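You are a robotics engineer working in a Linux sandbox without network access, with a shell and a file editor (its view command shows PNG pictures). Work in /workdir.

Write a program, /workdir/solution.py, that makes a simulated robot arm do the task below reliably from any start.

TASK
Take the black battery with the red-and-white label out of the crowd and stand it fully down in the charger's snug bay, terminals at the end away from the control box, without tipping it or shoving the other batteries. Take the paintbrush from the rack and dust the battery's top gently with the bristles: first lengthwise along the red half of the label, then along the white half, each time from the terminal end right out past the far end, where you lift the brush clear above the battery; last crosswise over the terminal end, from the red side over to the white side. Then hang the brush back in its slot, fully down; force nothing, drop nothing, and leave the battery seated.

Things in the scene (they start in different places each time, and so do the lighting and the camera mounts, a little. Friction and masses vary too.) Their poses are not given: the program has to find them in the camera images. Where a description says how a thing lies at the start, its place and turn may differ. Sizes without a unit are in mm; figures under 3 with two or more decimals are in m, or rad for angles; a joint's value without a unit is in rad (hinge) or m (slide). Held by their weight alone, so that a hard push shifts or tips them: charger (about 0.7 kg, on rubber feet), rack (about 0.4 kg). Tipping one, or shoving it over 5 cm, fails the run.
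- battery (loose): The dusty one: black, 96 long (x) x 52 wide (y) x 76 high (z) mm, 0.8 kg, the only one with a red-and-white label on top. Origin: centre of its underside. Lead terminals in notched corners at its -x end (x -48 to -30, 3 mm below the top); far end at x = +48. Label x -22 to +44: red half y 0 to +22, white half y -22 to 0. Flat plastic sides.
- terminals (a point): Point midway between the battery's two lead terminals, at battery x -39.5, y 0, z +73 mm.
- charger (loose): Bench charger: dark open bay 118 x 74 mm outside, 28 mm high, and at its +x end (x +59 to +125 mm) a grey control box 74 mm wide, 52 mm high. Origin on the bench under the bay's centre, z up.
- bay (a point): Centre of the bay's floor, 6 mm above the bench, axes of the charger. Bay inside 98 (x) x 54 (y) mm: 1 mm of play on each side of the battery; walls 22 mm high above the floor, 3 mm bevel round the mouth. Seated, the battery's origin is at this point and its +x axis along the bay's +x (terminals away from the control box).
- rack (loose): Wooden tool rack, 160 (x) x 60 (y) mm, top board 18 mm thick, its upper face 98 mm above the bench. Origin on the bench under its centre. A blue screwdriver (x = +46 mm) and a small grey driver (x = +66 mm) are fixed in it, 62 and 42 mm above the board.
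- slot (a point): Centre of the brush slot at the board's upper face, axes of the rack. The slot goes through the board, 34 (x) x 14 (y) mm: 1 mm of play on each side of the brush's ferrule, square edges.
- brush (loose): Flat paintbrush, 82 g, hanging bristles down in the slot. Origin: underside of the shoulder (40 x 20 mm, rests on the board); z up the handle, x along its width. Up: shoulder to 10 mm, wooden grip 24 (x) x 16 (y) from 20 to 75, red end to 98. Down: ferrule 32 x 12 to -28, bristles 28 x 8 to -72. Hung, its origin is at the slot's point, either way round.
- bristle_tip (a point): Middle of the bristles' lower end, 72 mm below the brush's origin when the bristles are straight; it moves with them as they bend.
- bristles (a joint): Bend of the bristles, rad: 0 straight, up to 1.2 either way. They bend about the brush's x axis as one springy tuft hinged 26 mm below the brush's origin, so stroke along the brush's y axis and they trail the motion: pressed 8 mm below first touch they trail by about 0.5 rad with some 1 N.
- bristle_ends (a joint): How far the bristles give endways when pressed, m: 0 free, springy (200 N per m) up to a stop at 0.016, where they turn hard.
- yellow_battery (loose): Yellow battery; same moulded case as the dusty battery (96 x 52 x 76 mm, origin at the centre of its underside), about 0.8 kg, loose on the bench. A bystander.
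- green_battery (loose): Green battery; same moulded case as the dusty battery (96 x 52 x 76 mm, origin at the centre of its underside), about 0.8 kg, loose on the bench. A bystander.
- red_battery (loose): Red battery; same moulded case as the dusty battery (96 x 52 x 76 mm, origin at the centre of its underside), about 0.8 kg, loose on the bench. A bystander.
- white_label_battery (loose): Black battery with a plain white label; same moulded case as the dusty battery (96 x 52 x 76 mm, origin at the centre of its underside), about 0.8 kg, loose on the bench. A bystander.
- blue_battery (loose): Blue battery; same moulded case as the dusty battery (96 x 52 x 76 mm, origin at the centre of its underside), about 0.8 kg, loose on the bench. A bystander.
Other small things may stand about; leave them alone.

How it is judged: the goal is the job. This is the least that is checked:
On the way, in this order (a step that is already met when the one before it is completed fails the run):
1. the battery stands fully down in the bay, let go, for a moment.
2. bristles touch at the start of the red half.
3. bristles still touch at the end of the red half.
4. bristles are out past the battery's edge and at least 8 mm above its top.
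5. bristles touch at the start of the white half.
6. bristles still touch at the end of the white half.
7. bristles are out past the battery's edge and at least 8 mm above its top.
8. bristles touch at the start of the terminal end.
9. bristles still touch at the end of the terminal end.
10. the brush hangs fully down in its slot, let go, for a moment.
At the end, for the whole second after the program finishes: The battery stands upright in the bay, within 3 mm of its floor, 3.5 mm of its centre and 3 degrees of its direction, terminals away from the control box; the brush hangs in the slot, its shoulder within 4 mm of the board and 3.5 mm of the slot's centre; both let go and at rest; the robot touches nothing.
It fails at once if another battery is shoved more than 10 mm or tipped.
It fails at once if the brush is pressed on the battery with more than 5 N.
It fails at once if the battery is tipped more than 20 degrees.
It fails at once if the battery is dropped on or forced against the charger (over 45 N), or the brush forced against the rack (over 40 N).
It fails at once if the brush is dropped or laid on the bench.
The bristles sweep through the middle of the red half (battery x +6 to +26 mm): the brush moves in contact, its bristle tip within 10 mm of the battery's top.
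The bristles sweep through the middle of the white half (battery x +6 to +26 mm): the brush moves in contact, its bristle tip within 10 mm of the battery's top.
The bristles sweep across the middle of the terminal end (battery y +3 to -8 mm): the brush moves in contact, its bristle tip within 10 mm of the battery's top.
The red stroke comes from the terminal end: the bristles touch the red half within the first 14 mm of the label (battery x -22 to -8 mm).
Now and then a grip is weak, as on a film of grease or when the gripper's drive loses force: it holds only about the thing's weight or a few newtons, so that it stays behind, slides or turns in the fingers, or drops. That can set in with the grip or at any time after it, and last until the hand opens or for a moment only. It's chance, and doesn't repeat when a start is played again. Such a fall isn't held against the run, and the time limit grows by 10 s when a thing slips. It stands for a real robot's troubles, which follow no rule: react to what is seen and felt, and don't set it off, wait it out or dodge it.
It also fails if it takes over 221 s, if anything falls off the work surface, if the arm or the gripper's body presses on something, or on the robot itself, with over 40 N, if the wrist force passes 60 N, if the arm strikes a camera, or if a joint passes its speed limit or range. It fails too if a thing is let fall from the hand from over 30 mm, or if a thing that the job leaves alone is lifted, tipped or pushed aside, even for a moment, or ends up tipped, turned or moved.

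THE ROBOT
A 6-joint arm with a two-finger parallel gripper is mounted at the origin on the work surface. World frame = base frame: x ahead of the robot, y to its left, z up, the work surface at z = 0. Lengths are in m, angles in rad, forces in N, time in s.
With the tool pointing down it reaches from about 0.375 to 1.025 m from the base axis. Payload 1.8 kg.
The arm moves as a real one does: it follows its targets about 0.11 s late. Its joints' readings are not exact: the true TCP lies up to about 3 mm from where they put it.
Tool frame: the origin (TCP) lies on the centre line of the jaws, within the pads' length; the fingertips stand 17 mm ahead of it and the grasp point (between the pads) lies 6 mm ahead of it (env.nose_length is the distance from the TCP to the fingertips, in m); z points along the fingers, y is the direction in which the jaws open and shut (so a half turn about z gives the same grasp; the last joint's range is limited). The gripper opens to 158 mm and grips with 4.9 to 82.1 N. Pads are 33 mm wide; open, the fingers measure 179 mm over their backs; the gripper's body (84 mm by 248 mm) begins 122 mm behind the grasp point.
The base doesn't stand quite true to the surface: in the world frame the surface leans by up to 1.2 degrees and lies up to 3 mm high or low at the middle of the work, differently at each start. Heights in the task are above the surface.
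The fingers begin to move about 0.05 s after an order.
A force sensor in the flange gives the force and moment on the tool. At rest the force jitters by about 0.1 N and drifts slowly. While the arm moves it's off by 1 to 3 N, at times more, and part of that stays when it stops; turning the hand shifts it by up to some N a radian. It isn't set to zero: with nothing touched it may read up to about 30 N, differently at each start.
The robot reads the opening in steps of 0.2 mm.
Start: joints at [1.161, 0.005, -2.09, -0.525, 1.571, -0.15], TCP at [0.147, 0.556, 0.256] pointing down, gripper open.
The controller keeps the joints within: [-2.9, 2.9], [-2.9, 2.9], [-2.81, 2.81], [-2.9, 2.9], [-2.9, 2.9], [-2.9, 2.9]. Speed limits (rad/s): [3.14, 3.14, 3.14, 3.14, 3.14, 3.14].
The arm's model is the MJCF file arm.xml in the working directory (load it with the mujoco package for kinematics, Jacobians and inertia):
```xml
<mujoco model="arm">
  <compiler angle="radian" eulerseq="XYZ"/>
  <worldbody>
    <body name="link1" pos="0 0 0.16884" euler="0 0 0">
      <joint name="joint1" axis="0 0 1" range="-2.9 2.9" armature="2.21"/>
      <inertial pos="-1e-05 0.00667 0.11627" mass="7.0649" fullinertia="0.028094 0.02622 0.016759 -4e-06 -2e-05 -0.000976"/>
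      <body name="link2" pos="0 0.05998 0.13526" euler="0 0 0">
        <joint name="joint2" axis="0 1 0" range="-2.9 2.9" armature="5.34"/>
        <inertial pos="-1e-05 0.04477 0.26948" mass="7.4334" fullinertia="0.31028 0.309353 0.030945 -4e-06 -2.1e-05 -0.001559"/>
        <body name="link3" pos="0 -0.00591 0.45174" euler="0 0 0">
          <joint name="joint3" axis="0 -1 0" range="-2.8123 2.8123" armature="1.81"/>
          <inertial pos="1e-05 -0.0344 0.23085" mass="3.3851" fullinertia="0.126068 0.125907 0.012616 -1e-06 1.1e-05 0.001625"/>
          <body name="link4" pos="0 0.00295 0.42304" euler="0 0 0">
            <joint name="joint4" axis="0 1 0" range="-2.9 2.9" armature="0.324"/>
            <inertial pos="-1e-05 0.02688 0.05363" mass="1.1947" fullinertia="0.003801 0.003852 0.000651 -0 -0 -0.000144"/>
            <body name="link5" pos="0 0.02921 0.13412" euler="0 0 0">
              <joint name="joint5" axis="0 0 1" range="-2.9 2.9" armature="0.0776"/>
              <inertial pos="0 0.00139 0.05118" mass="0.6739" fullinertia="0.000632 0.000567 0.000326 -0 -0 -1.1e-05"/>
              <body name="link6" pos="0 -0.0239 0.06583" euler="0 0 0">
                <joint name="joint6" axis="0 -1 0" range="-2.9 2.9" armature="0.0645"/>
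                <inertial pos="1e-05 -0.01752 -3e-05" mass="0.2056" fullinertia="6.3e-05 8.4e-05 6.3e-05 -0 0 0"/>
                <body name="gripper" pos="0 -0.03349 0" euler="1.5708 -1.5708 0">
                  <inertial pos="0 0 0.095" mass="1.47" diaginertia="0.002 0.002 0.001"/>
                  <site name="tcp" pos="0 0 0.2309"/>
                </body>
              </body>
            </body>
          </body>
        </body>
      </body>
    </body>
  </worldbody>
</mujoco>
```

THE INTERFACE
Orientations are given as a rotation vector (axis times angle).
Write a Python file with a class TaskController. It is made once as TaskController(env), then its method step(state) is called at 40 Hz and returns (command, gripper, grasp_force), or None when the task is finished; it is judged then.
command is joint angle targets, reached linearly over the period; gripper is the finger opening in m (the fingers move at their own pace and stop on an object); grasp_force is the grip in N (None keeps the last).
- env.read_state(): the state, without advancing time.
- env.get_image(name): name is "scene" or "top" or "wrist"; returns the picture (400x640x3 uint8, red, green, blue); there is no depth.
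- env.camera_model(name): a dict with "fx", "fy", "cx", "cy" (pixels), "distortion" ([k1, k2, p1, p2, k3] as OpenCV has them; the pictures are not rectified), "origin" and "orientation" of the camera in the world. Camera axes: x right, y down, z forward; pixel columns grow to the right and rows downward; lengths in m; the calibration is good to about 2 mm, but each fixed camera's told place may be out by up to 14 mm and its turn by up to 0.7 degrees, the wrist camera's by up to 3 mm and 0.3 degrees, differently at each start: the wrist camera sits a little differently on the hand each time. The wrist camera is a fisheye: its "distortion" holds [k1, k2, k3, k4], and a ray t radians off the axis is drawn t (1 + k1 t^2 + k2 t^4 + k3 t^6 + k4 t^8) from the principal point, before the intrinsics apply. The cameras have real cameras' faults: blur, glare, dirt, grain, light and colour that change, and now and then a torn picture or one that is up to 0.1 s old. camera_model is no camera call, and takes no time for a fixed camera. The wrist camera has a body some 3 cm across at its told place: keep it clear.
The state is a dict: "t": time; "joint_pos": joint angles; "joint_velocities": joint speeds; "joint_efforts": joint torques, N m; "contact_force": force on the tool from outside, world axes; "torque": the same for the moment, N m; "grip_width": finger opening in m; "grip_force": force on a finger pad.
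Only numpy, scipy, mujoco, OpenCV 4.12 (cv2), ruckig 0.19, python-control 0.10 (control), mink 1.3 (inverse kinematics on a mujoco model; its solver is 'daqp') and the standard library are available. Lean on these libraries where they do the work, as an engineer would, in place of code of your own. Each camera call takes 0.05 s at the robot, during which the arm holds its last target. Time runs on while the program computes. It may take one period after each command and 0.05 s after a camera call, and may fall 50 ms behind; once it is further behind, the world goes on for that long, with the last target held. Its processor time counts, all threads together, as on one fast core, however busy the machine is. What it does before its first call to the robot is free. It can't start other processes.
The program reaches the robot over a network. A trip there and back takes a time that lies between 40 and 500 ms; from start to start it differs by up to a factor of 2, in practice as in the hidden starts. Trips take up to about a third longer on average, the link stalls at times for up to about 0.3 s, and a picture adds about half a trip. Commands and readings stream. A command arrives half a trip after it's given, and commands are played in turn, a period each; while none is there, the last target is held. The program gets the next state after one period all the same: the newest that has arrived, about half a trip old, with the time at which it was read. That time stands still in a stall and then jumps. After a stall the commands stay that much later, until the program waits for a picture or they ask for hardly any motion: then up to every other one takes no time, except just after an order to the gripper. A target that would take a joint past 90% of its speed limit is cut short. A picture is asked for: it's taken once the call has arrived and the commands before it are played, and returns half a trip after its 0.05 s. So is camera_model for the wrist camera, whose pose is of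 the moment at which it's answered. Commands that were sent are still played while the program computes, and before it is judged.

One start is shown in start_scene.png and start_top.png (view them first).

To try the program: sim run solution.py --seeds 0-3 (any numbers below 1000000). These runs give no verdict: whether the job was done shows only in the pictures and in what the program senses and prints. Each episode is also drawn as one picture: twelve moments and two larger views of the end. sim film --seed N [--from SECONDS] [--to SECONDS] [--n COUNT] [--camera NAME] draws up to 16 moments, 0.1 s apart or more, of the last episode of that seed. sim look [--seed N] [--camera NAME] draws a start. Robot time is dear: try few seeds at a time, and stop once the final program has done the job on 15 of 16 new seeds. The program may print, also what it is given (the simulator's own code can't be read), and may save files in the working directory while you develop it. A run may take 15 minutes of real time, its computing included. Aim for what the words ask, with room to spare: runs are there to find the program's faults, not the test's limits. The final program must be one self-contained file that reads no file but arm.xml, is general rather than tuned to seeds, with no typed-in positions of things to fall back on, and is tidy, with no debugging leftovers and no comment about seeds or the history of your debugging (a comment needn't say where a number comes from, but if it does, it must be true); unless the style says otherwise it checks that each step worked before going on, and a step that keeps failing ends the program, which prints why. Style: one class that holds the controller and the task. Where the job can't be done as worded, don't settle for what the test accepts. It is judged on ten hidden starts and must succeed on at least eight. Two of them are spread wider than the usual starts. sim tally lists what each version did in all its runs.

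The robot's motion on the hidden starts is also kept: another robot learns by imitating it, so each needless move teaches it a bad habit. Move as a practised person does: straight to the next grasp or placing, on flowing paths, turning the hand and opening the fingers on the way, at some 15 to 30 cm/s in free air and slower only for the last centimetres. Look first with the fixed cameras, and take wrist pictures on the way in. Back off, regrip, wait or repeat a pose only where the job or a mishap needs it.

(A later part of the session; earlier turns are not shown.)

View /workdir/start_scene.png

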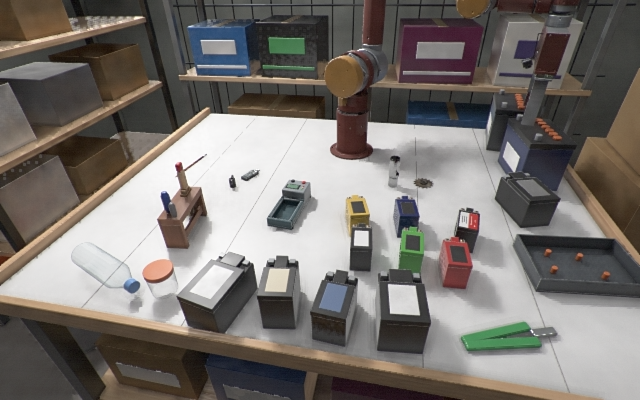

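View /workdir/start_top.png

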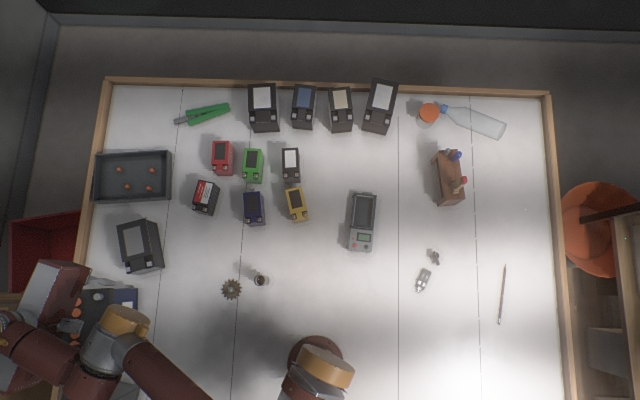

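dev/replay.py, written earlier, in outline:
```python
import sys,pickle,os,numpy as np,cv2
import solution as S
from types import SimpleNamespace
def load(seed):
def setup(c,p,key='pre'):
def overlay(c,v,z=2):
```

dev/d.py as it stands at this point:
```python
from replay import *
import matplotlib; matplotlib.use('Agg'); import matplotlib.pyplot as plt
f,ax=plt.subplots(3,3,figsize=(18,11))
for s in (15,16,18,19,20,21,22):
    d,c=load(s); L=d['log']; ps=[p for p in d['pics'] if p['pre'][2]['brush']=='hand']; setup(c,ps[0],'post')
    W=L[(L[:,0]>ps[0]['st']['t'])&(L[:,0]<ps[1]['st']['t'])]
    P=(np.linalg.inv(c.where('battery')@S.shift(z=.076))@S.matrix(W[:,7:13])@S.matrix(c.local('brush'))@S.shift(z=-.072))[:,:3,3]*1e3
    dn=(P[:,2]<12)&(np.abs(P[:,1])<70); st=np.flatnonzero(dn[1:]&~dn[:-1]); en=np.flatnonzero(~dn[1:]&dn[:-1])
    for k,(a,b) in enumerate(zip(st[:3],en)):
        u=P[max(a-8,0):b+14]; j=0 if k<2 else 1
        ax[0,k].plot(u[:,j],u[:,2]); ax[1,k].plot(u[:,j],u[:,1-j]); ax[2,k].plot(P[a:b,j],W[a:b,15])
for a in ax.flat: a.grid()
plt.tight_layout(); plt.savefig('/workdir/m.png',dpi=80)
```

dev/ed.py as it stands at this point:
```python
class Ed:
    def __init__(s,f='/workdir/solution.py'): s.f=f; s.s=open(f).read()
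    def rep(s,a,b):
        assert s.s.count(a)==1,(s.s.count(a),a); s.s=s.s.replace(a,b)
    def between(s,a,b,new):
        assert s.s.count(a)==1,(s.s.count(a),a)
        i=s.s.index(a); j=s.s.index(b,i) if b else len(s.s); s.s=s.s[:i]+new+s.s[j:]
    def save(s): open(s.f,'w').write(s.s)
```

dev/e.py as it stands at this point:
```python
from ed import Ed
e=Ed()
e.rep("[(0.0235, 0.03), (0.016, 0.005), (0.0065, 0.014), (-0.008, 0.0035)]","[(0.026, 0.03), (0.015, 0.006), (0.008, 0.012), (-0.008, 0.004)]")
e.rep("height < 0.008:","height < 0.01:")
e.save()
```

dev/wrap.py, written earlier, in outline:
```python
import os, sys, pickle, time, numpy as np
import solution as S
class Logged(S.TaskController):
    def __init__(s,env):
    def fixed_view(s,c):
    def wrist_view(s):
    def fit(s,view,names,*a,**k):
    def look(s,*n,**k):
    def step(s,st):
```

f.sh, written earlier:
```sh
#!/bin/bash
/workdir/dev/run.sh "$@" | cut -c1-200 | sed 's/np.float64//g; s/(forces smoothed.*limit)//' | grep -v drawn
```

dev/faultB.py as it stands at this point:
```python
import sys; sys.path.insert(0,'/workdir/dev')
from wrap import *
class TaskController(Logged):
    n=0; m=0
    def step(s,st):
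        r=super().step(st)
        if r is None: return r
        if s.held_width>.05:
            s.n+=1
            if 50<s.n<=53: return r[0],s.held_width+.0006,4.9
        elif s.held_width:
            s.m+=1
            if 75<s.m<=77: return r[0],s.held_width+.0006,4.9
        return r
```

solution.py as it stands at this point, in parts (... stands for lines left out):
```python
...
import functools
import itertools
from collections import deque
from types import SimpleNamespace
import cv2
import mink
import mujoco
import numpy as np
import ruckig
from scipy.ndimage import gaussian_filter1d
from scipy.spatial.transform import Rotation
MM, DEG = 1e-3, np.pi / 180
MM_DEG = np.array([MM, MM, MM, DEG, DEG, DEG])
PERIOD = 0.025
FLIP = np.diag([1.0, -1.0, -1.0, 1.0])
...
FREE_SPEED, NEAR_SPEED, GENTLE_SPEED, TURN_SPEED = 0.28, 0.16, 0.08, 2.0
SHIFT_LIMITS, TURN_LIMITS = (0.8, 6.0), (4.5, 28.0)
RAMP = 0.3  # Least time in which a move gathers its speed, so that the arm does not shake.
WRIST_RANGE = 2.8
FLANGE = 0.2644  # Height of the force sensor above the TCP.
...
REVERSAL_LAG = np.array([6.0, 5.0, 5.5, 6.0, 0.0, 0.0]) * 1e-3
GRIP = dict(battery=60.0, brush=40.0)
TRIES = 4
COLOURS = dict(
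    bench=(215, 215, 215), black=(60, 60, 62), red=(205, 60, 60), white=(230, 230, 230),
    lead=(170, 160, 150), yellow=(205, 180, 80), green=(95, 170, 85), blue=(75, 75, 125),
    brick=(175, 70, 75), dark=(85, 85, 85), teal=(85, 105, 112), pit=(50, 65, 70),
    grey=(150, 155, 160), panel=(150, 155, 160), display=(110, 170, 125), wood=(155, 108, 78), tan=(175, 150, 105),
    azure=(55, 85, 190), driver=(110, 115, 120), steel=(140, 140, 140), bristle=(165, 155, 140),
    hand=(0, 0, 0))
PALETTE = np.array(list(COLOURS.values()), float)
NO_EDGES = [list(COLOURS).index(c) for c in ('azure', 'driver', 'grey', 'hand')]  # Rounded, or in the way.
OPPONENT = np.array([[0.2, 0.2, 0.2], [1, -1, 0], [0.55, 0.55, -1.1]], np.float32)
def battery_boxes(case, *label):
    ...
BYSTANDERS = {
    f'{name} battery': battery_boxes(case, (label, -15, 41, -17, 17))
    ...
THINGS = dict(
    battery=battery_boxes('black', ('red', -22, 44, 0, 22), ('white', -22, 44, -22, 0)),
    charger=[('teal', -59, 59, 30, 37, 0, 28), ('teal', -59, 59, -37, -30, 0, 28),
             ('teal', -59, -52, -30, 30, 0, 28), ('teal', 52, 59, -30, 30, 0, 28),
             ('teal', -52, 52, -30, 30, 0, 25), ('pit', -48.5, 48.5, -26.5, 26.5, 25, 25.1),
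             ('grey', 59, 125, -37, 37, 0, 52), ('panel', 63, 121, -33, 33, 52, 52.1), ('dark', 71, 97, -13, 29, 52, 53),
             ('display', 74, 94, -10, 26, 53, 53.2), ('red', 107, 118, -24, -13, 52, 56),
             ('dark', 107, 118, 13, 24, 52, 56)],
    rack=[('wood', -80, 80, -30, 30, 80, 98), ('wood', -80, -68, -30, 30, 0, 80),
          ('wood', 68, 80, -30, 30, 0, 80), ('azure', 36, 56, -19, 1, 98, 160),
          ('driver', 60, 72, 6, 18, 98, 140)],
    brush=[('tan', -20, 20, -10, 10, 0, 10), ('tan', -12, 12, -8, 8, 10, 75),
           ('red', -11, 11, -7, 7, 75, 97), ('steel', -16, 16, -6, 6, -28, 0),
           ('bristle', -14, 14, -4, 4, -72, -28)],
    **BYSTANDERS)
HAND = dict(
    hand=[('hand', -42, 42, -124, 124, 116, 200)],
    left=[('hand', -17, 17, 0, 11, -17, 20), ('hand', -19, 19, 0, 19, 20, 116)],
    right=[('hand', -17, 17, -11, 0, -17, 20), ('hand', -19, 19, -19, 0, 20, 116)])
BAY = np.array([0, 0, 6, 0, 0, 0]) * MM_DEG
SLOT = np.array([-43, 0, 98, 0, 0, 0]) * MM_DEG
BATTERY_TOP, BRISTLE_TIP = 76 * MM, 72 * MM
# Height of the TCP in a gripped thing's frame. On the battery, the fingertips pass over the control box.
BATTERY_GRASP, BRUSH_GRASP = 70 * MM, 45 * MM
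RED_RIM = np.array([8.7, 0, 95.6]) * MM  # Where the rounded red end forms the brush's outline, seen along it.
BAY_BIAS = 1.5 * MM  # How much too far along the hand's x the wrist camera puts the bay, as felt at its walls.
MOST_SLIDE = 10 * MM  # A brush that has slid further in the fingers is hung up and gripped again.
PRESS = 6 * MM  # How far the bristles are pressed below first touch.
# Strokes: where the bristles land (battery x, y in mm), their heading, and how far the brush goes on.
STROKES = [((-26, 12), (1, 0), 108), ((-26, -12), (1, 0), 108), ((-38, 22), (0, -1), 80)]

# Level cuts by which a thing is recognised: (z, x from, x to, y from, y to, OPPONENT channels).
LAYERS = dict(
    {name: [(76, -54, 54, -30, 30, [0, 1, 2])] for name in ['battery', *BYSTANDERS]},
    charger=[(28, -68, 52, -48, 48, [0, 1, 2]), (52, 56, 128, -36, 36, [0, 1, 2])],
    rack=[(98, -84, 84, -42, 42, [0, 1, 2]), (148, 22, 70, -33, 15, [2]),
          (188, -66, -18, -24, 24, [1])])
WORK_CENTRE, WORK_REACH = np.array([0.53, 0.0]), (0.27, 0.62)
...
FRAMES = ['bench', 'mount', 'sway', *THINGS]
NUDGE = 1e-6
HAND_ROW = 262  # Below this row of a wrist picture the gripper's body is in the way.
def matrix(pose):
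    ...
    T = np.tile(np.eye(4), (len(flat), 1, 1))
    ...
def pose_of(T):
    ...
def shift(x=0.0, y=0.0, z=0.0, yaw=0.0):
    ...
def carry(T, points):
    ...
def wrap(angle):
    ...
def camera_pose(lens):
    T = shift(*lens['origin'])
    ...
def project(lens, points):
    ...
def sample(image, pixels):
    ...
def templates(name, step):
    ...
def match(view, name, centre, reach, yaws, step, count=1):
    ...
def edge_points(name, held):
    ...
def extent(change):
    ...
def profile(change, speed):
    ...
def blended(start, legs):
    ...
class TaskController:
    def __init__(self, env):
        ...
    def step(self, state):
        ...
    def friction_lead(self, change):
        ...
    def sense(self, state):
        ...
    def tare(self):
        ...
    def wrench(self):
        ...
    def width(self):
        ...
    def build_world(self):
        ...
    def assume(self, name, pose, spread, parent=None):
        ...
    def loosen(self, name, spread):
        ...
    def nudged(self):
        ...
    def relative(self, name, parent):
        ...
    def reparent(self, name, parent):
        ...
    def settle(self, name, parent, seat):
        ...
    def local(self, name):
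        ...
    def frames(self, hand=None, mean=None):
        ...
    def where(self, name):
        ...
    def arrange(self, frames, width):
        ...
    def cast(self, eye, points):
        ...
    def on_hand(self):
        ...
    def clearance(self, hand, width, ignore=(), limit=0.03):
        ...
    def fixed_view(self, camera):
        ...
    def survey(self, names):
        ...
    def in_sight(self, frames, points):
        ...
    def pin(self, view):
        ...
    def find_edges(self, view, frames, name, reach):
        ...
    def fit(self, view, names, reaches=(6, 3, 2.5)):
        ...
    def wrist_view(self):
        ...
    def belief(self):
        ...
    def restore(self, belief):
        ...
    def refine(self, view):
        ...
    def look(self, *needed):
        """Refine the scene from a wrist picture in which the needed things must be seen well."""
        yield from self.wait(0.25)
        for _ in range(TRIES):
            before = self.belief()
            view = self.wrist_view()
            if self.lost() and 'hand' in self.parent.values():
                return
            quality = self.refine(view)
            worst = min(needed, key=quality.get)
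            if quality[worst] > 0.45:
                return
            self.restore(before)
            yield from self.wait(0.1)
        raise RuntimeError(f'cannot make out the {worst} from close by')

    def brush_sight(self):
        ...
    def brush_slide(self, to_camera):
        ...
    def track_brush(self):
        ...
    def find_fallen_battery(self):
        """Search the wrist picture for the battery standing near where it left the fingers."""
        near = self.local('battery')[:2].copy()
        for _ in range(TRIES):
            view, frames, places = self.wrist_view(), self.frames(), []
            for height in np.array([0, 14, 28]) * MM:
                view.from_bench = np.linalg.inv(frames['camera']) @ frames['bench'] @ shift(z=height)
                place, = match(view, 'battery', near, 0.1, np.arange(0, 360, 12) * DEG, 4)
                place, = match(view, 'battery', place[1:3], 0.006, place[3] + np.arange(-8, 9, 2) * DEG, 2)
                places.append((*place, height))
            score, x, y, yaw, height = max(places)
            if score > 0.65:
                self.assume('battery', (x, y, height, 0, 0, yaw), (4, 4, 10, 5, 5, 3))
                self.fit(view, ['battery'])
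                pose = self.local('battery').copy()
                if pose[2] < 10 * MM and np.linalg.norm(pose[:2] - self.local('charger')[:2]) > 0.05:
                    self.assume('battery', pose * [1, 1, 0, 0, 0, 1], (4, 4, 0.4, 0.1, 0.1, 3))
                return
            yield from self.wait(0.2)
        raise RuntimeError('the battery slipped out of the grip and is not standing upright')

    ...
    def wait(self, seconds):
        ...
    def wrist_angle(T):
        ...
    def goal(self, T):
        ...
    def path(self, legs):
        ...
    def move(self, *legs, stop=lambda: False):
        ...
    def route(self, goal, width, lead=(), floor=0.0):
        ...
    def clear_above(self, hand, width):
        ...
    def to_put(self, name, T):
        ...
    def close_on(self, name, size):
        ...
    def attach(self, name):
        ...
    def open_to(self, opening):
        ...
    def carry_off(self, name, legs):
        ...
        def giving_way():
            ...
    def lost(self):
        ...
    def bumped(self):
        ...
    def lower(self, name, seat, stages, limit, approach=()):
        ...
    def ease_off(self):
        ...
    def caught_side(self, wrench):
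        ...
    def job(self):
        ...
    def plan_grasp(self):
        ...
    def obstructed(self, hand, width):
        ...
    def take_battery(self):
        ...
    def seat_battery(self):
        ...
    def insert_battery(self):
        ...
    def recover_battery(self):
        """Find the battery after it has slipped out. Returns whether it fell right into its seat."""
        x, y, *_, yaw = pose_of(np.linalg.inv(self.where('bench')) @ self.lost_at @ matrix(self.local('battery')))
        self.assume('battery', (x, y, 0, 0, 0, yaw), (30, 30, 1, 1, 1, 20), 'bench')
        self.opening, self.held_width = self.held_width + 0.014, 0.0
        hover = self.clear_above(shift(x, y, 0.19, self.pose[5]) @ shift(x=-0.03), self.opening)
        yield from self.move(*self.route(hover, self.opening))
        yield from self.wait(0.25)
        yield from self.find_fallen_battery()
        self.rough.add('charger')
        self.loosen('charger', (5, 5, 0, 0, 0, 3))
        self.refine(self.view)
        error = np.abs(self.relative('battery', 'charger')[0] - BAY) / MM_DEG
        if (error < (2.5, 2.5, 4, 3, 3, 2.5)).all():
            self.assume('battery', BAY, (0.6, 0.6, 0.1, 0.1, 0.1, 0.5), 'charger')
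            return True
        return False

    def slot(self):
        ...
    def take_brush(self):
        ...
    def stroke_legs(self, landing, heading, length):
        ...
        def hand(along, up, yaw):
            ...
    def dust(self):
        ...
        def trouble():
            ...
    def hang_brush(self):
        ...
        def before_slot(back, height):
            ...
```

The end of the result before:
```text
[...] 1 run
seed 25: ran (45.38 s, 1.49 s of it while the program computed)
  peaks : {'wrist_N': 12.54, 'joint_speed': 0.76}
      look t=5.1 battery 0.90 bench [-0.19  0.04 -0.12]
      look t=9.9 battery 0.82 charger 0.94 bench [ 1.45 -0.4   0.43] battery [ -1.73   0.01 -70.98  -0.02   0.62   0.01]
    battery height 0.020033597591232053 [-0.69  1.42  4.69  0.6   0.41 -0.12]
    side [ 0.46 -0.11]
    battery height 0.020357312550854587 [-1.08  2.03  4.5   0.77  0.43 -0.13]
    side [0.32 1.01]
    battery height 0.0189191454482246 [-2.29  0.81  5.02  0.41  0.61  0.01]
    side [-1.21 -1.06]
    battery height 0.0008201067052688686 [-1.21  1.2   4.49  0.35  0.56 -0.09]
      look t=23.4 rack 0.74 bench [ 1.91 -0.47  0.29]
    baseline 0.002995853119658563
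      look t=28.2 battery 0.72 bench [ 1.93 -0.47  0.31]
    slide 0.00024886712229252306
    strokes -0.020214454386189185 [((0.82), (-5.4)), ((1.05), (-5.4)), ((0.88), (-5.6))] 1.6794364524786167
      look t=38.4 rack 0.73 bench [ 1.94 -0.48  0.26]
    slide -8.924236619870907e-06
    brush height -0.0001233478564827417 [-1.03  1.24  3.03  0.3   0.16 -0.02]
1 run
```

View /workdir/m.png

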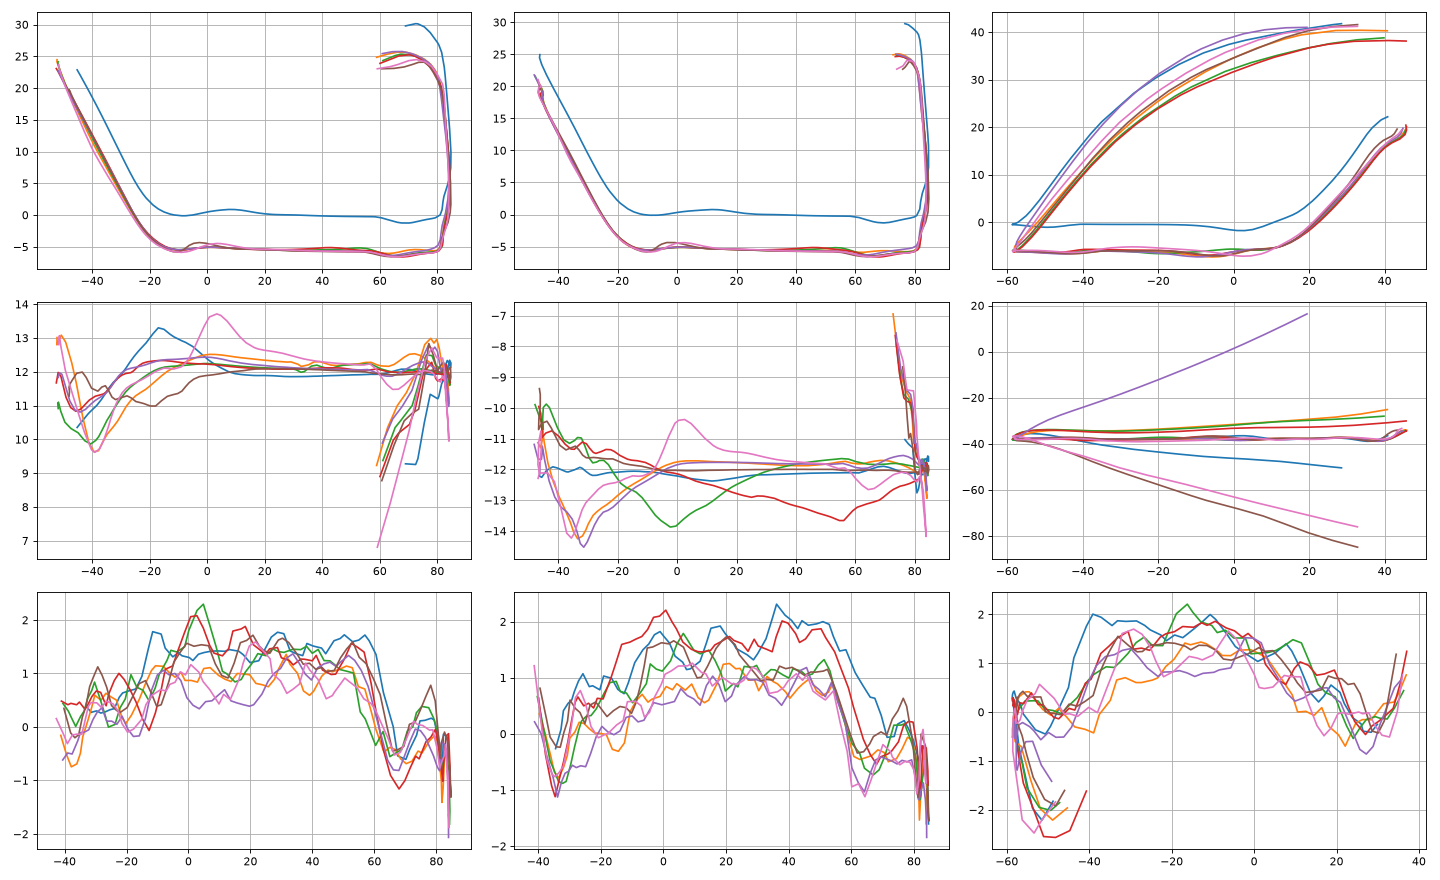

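```bash
cd /workdir && sim film --seed 24 --from 6 --to 9 --n 12 --camera scene; cat > dev/d.py <<'E'
from replay import *
d,c=load(24); o=[overlay(c,setup(c,d['pics'][0],'post'))[:580,140:1140], cv2.resize(d['pics'][-1]['im'],None,fx=2,fy=2)[:580,140:1140]]
save(o,2,'/workdir/m2.png')
E
cd dev; python d.py
```

View /workdir/m2.png

```text
picture: /workdir/pics/part_4_24.png
```

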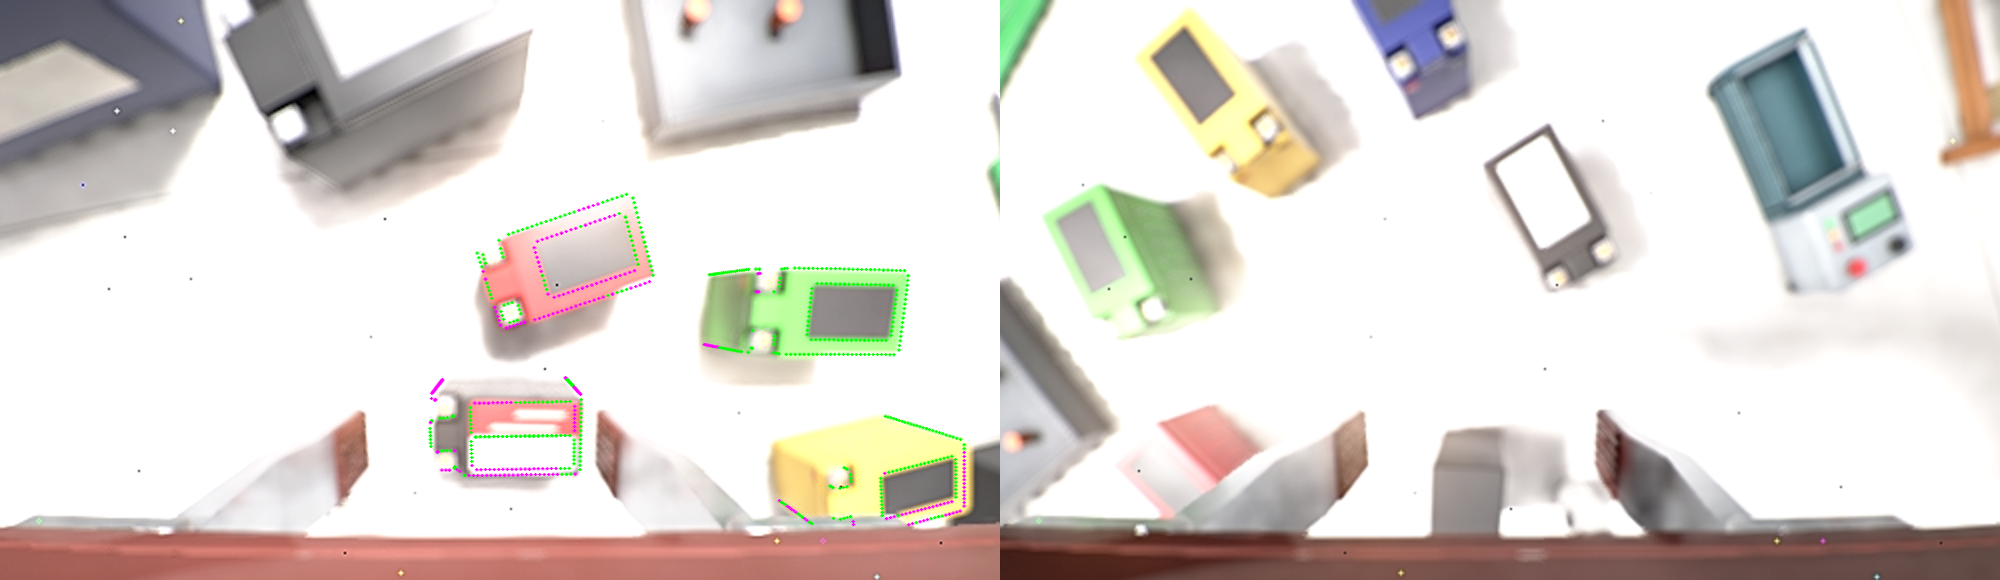

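View /workdir/pics/part_4_24.png

```bash
cd /workdir && sim film --seed 24 --from 6.8 --to 8.3 --n 12 --camera top; cd dev; python - <<'E'
from replay import *
d,c=load(24); L=d['log']
for r in L[(L[:,0]>6.8)&(L[:,0]<8.2)][::2]: print(r[0].round(2), r[7:13]/S.MM_DEG, r[22]*1e3, r[23], r[15])
E
```

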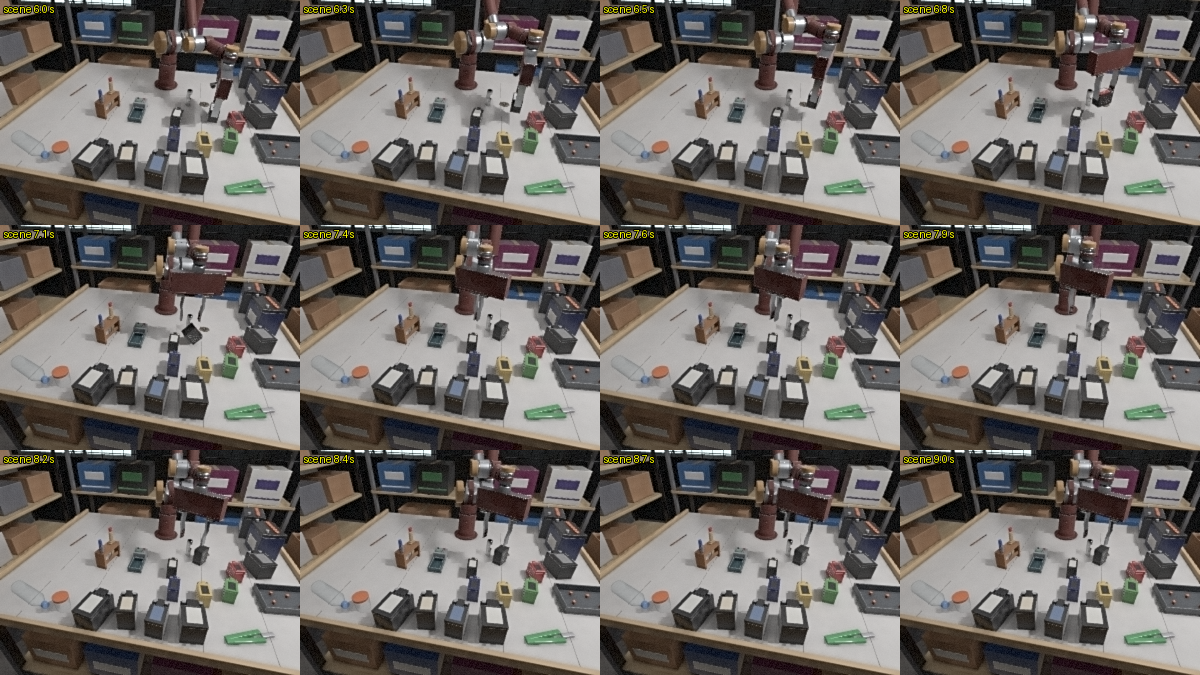

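```text
picture: /workdir/pics/part_5_24.png
6.82 [381.04 228.66 171.29   0.2    0.45  43.34] 96.224 59.56150559708476 -9.474499830758472
6.88 [383.31 217.11 171.5    0.16   0.44  37.68] 96.224 59.56121368333697 -9.40346837566853
6.92 [385.22 207.42 171.68   0.12   0.43  32.94] 96.47200000000001 5.033480237616459 -8.055428333082558
6.97 [387.55 195.84 171.9    0.09   0.39  27.26] 96.47200000000001 0.0 -5.255204194872311
7.02 [392.53 182.95 174.46   0.    -0.01  20.65] 96.72 0.0 -0.06267693140131136
7.07 [395.54 173.31 175.62  -0.02  -0.18  15.9 ] 92.00800000000001 0.0 2.3295465545060994
7.12 [397.65 159.59 175.36  -0.    -0.13   9.27] 78.36800000000001 0.0 1.7134653589119626
7.18 [399.24 147.8  174.93   0.    -0.06   3.59] 64.232 0.0 -0.2957616600970292
7.22 [401.33 136.05 174.92   0.    -0.06  -2.09] 49.60000000000001 0.0 -0.2620119935170848
7.27 [403.21 126.32 175.05   0.01  -0.08  -6.82] 37.2 0.0 0.23381710518512389
7.32 [405.7  112.88 175.14  -0.01  -0.11 -13.14] 19.84 0.0 -0.5347566047232339
7.38 [407.46 102.95 175.14  -0.01  -0.11 -17.84] 7.44 0.0 -0.8345284273831481
7.42 [408.86  94.87 175.13  -0.01  -0.11 -21.66] 2.48 0.0 -0.24787726757988082
7.47 [409.8   89.65 175.13  -0.01  -0.12 -24.11] 0.992 0.0 -0.030979021600014534
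7.52 [410.77  84.89 175.18   0.    -0.12 -26.36] 0.496 0.0 -0.09712642089442447
7.58 [411.2   83.12 175.23  -0.    -0.13 -27.28] 6.944000000000001 0.0 0.42438938378518465
7.62 [410.72  83.89 175.06   0.05  -0.02 -27.62] 19.096000000000004 0.0 0.47420576203660136
7.67 [409.52  84.14 174.82  -0.     0.13 -27.87] 30.504 0.0 -0.035811188106775305
7.72 [408.18  84.78 175.69  -0.16   0.24 -28.13] 45.136 0.0 -1.2269654336840934
7.78 [407.16  89.39 179.43  -0.07   0.19 -28.22] 62.496 0.0 -1.5961420276478058
7.82 [406.16  94.89 183.64  -0.02   0.02 -28.28] 77.376 0.0 -0.700804805743596
7.87 [404.55 101.32 186.85   0.07  -0.1  -28.28] 90.024 0.0 0.4524443671533458
7.92 [400.53 112.08 189.54   0.13  -0.18 -28.28] 103.912 0.0 1.808852636971773
7.98 [395.7  122.75 190.06   0.11  -0.1  -28.26] 107.88000000000001 0.0 1.2021249207225253
8.02 [391.56 134.08 190.89   0.14  -0.12 -28.24] 109.36800000000001 0.0 0.8286568600960926
8.07 [387.53 145.53 191.62   0.21  -0.18 -28.2 ] 109.864 0.0 1.6746895271518163
8.12 [383.16 156.36 191.55   0.23  -0.14 -28.15] 110.112 0.0 0.7689242609483031
8.18 [378.99 165.54 191.22   0.19  -0.1  -28.13] 110.112 0.0 0.021552897001821947
```

```bash
cd /workdir && cat > dev/e.py <<'E'
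from ed import Ed
e=Ed()
e.rep("self.pose[5]) @ shift(x=-0.03)","self.pose[5]) @ shift(x=-0.06)")
e.rep('''        for _ in range(TRIES):
            before = self.belief()
''','''        # A torn picture passes; glare stays, so less is asked of each further one.
        for enough in np.linspace(0.45, 0.3, TRIES):
            before = self.belief()
''')
e.rep("quality[worst] > 0.45","quality[worst] > enough")
e.rep("(1, 0), 108), ((-26, -12), (1, 0), 108), ((-38, 22), (0, -1), 80)","(1, 0), 106), ((-26, -12), (1, 0), 106), ((-38, 22), (0, -1), 76)")
e.save()
E
cd dev; python e.py; cat > faultB.py <<'E'
import sys; sys.path.insert(0,'/workdir/dev')
from wrap import *
class TaskController(Logged):
    n=0; m=0
    def step(s,st):
        r=super().step(st)
        if r is None: return r
        if s.held_width>.05:
            s.n+=1
            if 50<s.n<=51: return r[0],s.held_width+.0006,4.9
        elif s.held_width:
            s.m+=1
            if 75<s.m<=77: return r[0],s.held_width+.0006,4.9
        return r
E
cat > faultC.py <<'E'
import sys; sys.path.insert(0,'/workdir/dev')
from wrap import *
class TaskController(Logged):
    n=0; m=0
    def step(s,st):
        r=super().step(st)
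        if r is None: return r
        if s.held_width>.05 and (s.n or (len(s.pics)>1 and s.pose[2]<.112)):
            s.n+=1
            if s.n<=8: return r[0],s.held_width+.004,4.9
        elif 0<s.held_width<.05:
            s.m+=1
            if 250<s.m<=252: return r[0],s.held_width+.0006,4.9
        return r
E
cd ..; dev/f.sh 24-24 dev/faultB.py;  dev/f.sh 26-26 dev/faultC.py
```

```text
seed 24: ran (78.08 s, 1.96 s of it while the program computed)
  peaks : {'wrist_N': 11.68, 'joint_speed': 0.81}
      look t=4.0 battery 0.48 bench [ 0.02 -0.09 -0.18]
      look t=8.7 battery 0.43 charger 0.75 bench [ 0.14  0.17 -0.09] battery [  2.21   0.01 -57.73  -0.97  -0.01 -90.01]
    battery height 0.02756700000085098 [-5.    0.4   9.74  0.07  1.2   0.08]
    side [-1.15 -0.06]
    battery height 0.0099745654179248 [-0.38 -0.84  6.48 -0.14 -0.01 -0.03]
      look t=17.1 rack 0.92 bench [ 2.66 -0.28  0.16]
    baseline 0.011970284466265016
      look t=21.6 battery 0.47 bench [ 2.1   0.   -0.21]
    slide 0.0478316227959351
      look t=23.9 rack 1.00 bench [ 2.2   0.05 -0.22]
    slide 0.0
    brush height None [-0.25 -0.22 -0.25 -0.01  0.    0.01]
    slide 0.0
    baseline 0.008276050293967436
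    gave way 33.6 22.493598461151123 0.0006511148631688501
      look t=37.2 battery 0.55 bench [ 1.8   0.2  -0.36]
    slide 0.0418222431290856
      look t=39.3 rack 1.00 bench [ 1.79  0.22 -0.37]
    slide 0.0
    brush height None [ 0.06 -0.3  -0.34 -0.01  0.01  0.01]
    slide 0.0
    baseline 0.006247650831682342
      look t=51.8 battery 0.63 bench [ 1.45  0.3  -0.45]
    slide 0.040855086101060395
      look t=54.0 rack 1.00 bench [ 1.56  0.32 -0.43]
    slide 0.0
    brush height None [-0.08 -0.54  0.13  0.    0.01  0.01]
    slide 0.0
    baseline 0.005233052504925662
      look t=66.2 battery 0.50 bench [ 1.29  0.37 -0.48]
    slide 0.0398560376890294
      look t=68.4 rack 1.00 bench [ 1.36  0.38 -0.46]
    slide 0.0
    brush height -0.01230501265019425 [-0.54  0.65  2.67  0.14  0.14 -0.  ]
    Stopped: the brush keeps slipping or does not reach the battery
1 run
seed 26: ran (75.03 s, 2.57 s of it while the program computed)
  peaks : {'wrist_N': 32.23, 'joint_speed': 0.54}
      look t=4.7 battery 0.85 bench [-1.21 -0.3  -0.05]
      look t=9.6 battery 0.88 charger 0.97 bench [-0.64 -0.32 -0.16] battery [  0.34  -0.   -69.84  -0.1   -0.01 -90.03]
    battery height 0.0375497116990902 [ 0.07 -0.34  8.51 -0.03  0.18  0.02]
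    side [-0.5   0.49]
    battery height None [ 0.72  0.02  0.11  0.15 -0.31  0.03]
      look t=14.7 battery 0.80 bench [-0.53 -0.33 -0.12]
      look t=18.3 battery 0.29 charger 0.99 bench [-0.36 -0.36 -0.14] battery [  8.42  -0.   -72.41   6.73   0.   -90.  ]
    battery height 0.01690880937507751 [-1.54 -1.74  4.56 -0.61  0.58  0.08]
    side [-0.05 -1.17]
    battery height 0.01616949037756291 [-0.89 -1.83  4.05 -0.65  0.35  0.05]
    side [ 0.17 -1.47]
    battery height 0.015061634109968403 [-1.66 -1.1   3.73 -0.56  0.52  0.08]
    side [ 0.17 -1.44]
    battery height 0.01392753875813461 [-0.84 -1.78  4.38 -0.63  0.42  0.07]
    side [ 0.27 -1.79]
    battery height 0.012761456984056119 [-2.91 -1.64  6.12 -0.52  1.04  0.17]
    side [ 0.45 -1.7 ]
    battery height 0.011634220769387624 [-2.69 -1.92  5.51 -0.56  0.93  0.16]
    side [ 0.46 -1.99]
      look t=32.4 battery 0.25 charger 0.94 bench [-0.15 -0.34 -0.16] battery [ -1.85   0.   -68.37  -1.22  -0.01 -90.01]
    battery height 0.02044432404110697 [-1.75 -2.62  4.98  0.27  0.58  0.05]
    side [-0.09 -7.28]
    battery height 0.019686054172797188 [-4.05 -1.86  6.05  0.35  1.28  0.04]
    side [-0.1  -6.07]
    battery height 0.01901795941779995 [-1.8  -1.73  5.02  0.33  0.63  0.04]
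    side [ 0.04 -5.65]
    battery height 0.01854599831405692 [-2.46 -1.81  4.01  0.34  0.86  0.05]
    side [-0.12 -6.74]
    battery height 0.018035944277036937 [-1.68 -2.31  4.15  0.29  0.49  0.06]
    side [-0.09 -6.4 ]
    battery height 0.01758464350116959 [-3.14 -2.11  4.61  0.35  0.98  0.06]
    side [-0.27 -6.9 ]
      look t=46.2 battery 0.43 charger 1.00 bench [-0.18 -0.35 -0.21] battery [ -5.66   0.01 -68.73  -4.09  -0.02 -90.02]
    battery height 0.020208727743668126 [-1.31 -1.47  4.86 -0.02  0.6  -0.  ]
    side [ 0.24 -3.36]
    battery height 0.019628785144772266 [-1.6  -1.03  3.84  0.05  0.59 -0.01]
    side [ 0.18 -3.39]
    battery height 0.01902336173660528 [-1.17 -1.27  4.64  0.03  0.61  0.01]
    side [ 0.15 -3.68]
    battery height 0.018543190081565505 [-2.06 -1.56  4.52 -0.01  0.75  0.01]
    side [ 0.1  -3.99]
    battery height 0.01814445741907865 [-1.26 -1.53  4.15 -0.01  0.57  0.02]
    side [ 0.18 -3.79]
    battery height 0.017738949385315266 [-2.31 -0.95  4.41  0.04  0.8  -0.  ]
    side [ 0.08 -3.72]
      look t=60.6 battery 0.51 charger 0.99 bench [-0.24 -0.34 -0.26] battery [ -8.9    0.01 -68.8   -6.47  -0.02 -90.02]
    battery height 0.020289982055349313 [-2.02 -1.22  4.15 -0.07  0.57  0.  ]
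    side [-0.21 -3.01]
    battery height 0.01977496449733345 [-2.41 -0.95  4.73 -0.03  0.78 -0.05]
    side [ 0.   -3.08]
    battery height 0.01934333965413366 [-1.9  -0.97  3.64 -0.03  0.54 -0.  ]
    side [-0.05 -3.14]
    battery height 0.01881798880232761 [-2.7  -1.15  4.92 -0.05  0.86 -0.02]
    side [-0.04 -3.1 ]
    battery height 0.01848361265335641 [-2.15 -1.18  3.85 -0.07  0.65  0.  ]
    side [-0.09 -3.27]
    battery height 0.018112149657202585 [-2.64 -1.15  5.02 -0.07  0.81  0.  ]
    side [-0.03 -3.64]
    Stopped: the battery does not go down into the bay
1 run
```

```bash
cd /workdir && cat > dev/d.py <<'E'
from replay import *
o=[]
for s,idx in ((24,(0,1,2,3,4,5)),(26,(1,2,3,4,8,9))):
    d,c=load(s); print([(i,round(p['st']['t'],1),'post' in p) for i,p in enumerate(d['pics'])])
    for i in idx:
        p=d['pics'][i]; v=setup(c,p,'post' if 'post' in p else 'pre')
        o.append(overlay(c,v,3)[110*3:285*3,220*3:430*3])
save(o,3)
E
cd dev; python d.py
```

View /workdir/m.png

```text
[(0, 4.0, True), (1, 8.7, True), (2, 17.1, True), (3, 18.7, False), (4, 21.6, True), (5, 23.9, True), (6, 31.8, False), (7, 33.5, False), (8, 37.2, True), (9, 39.3, True), (10, 47.4, False), (11, 48.9, False), (12, 51.8, True), (13, 54.0, True), (14, 62.0, False), (15, 63.5, False), (16, 66.2, True), (17, 68.4, True)]
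[(0, 4.7, True), (1, 9.6, True), (2, 13.0, True), (3, 14.7, True), (4, 18.3, True), (5, 32.4, True), (6, 46.2, True), (7, 60.6, True)]
Traceback (most recent call last):
  File "/workdir/dev/d.py", line 6, in <module>
    p=d['pics'][i]; v=setup(c,p,'post' if 'post' in p else 'pre')
      ~~~~~~~~~^^^
IndexError: list index out of range
```

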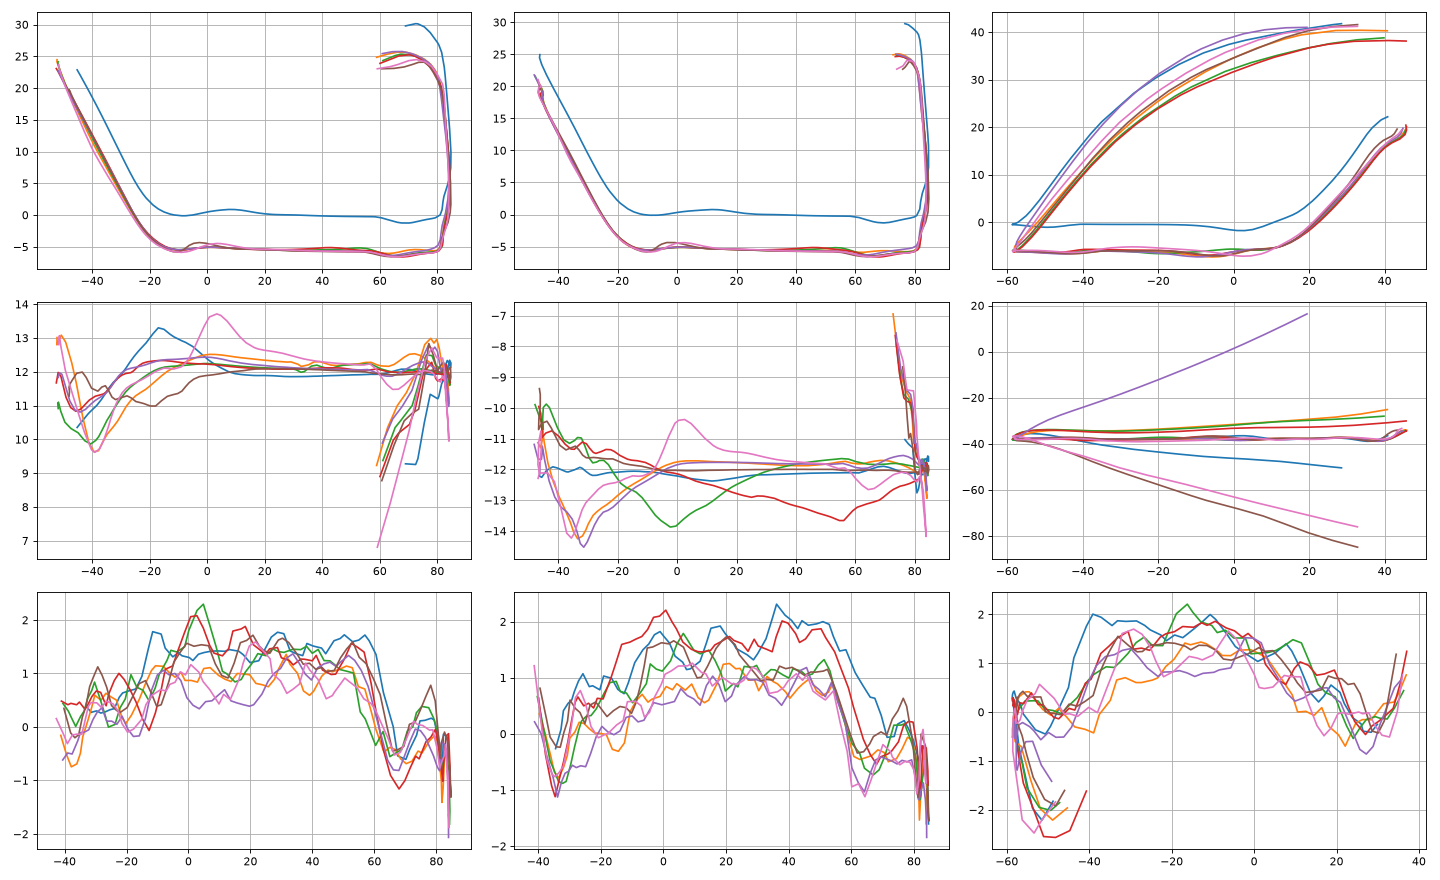

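```bash
cd /workdir/dev && sed -i 's/(1,2,3,4,8,9)/(1,2,3,4,5,7)/' d.py && python d.py >/dev/null
```

View /workdir/m.png

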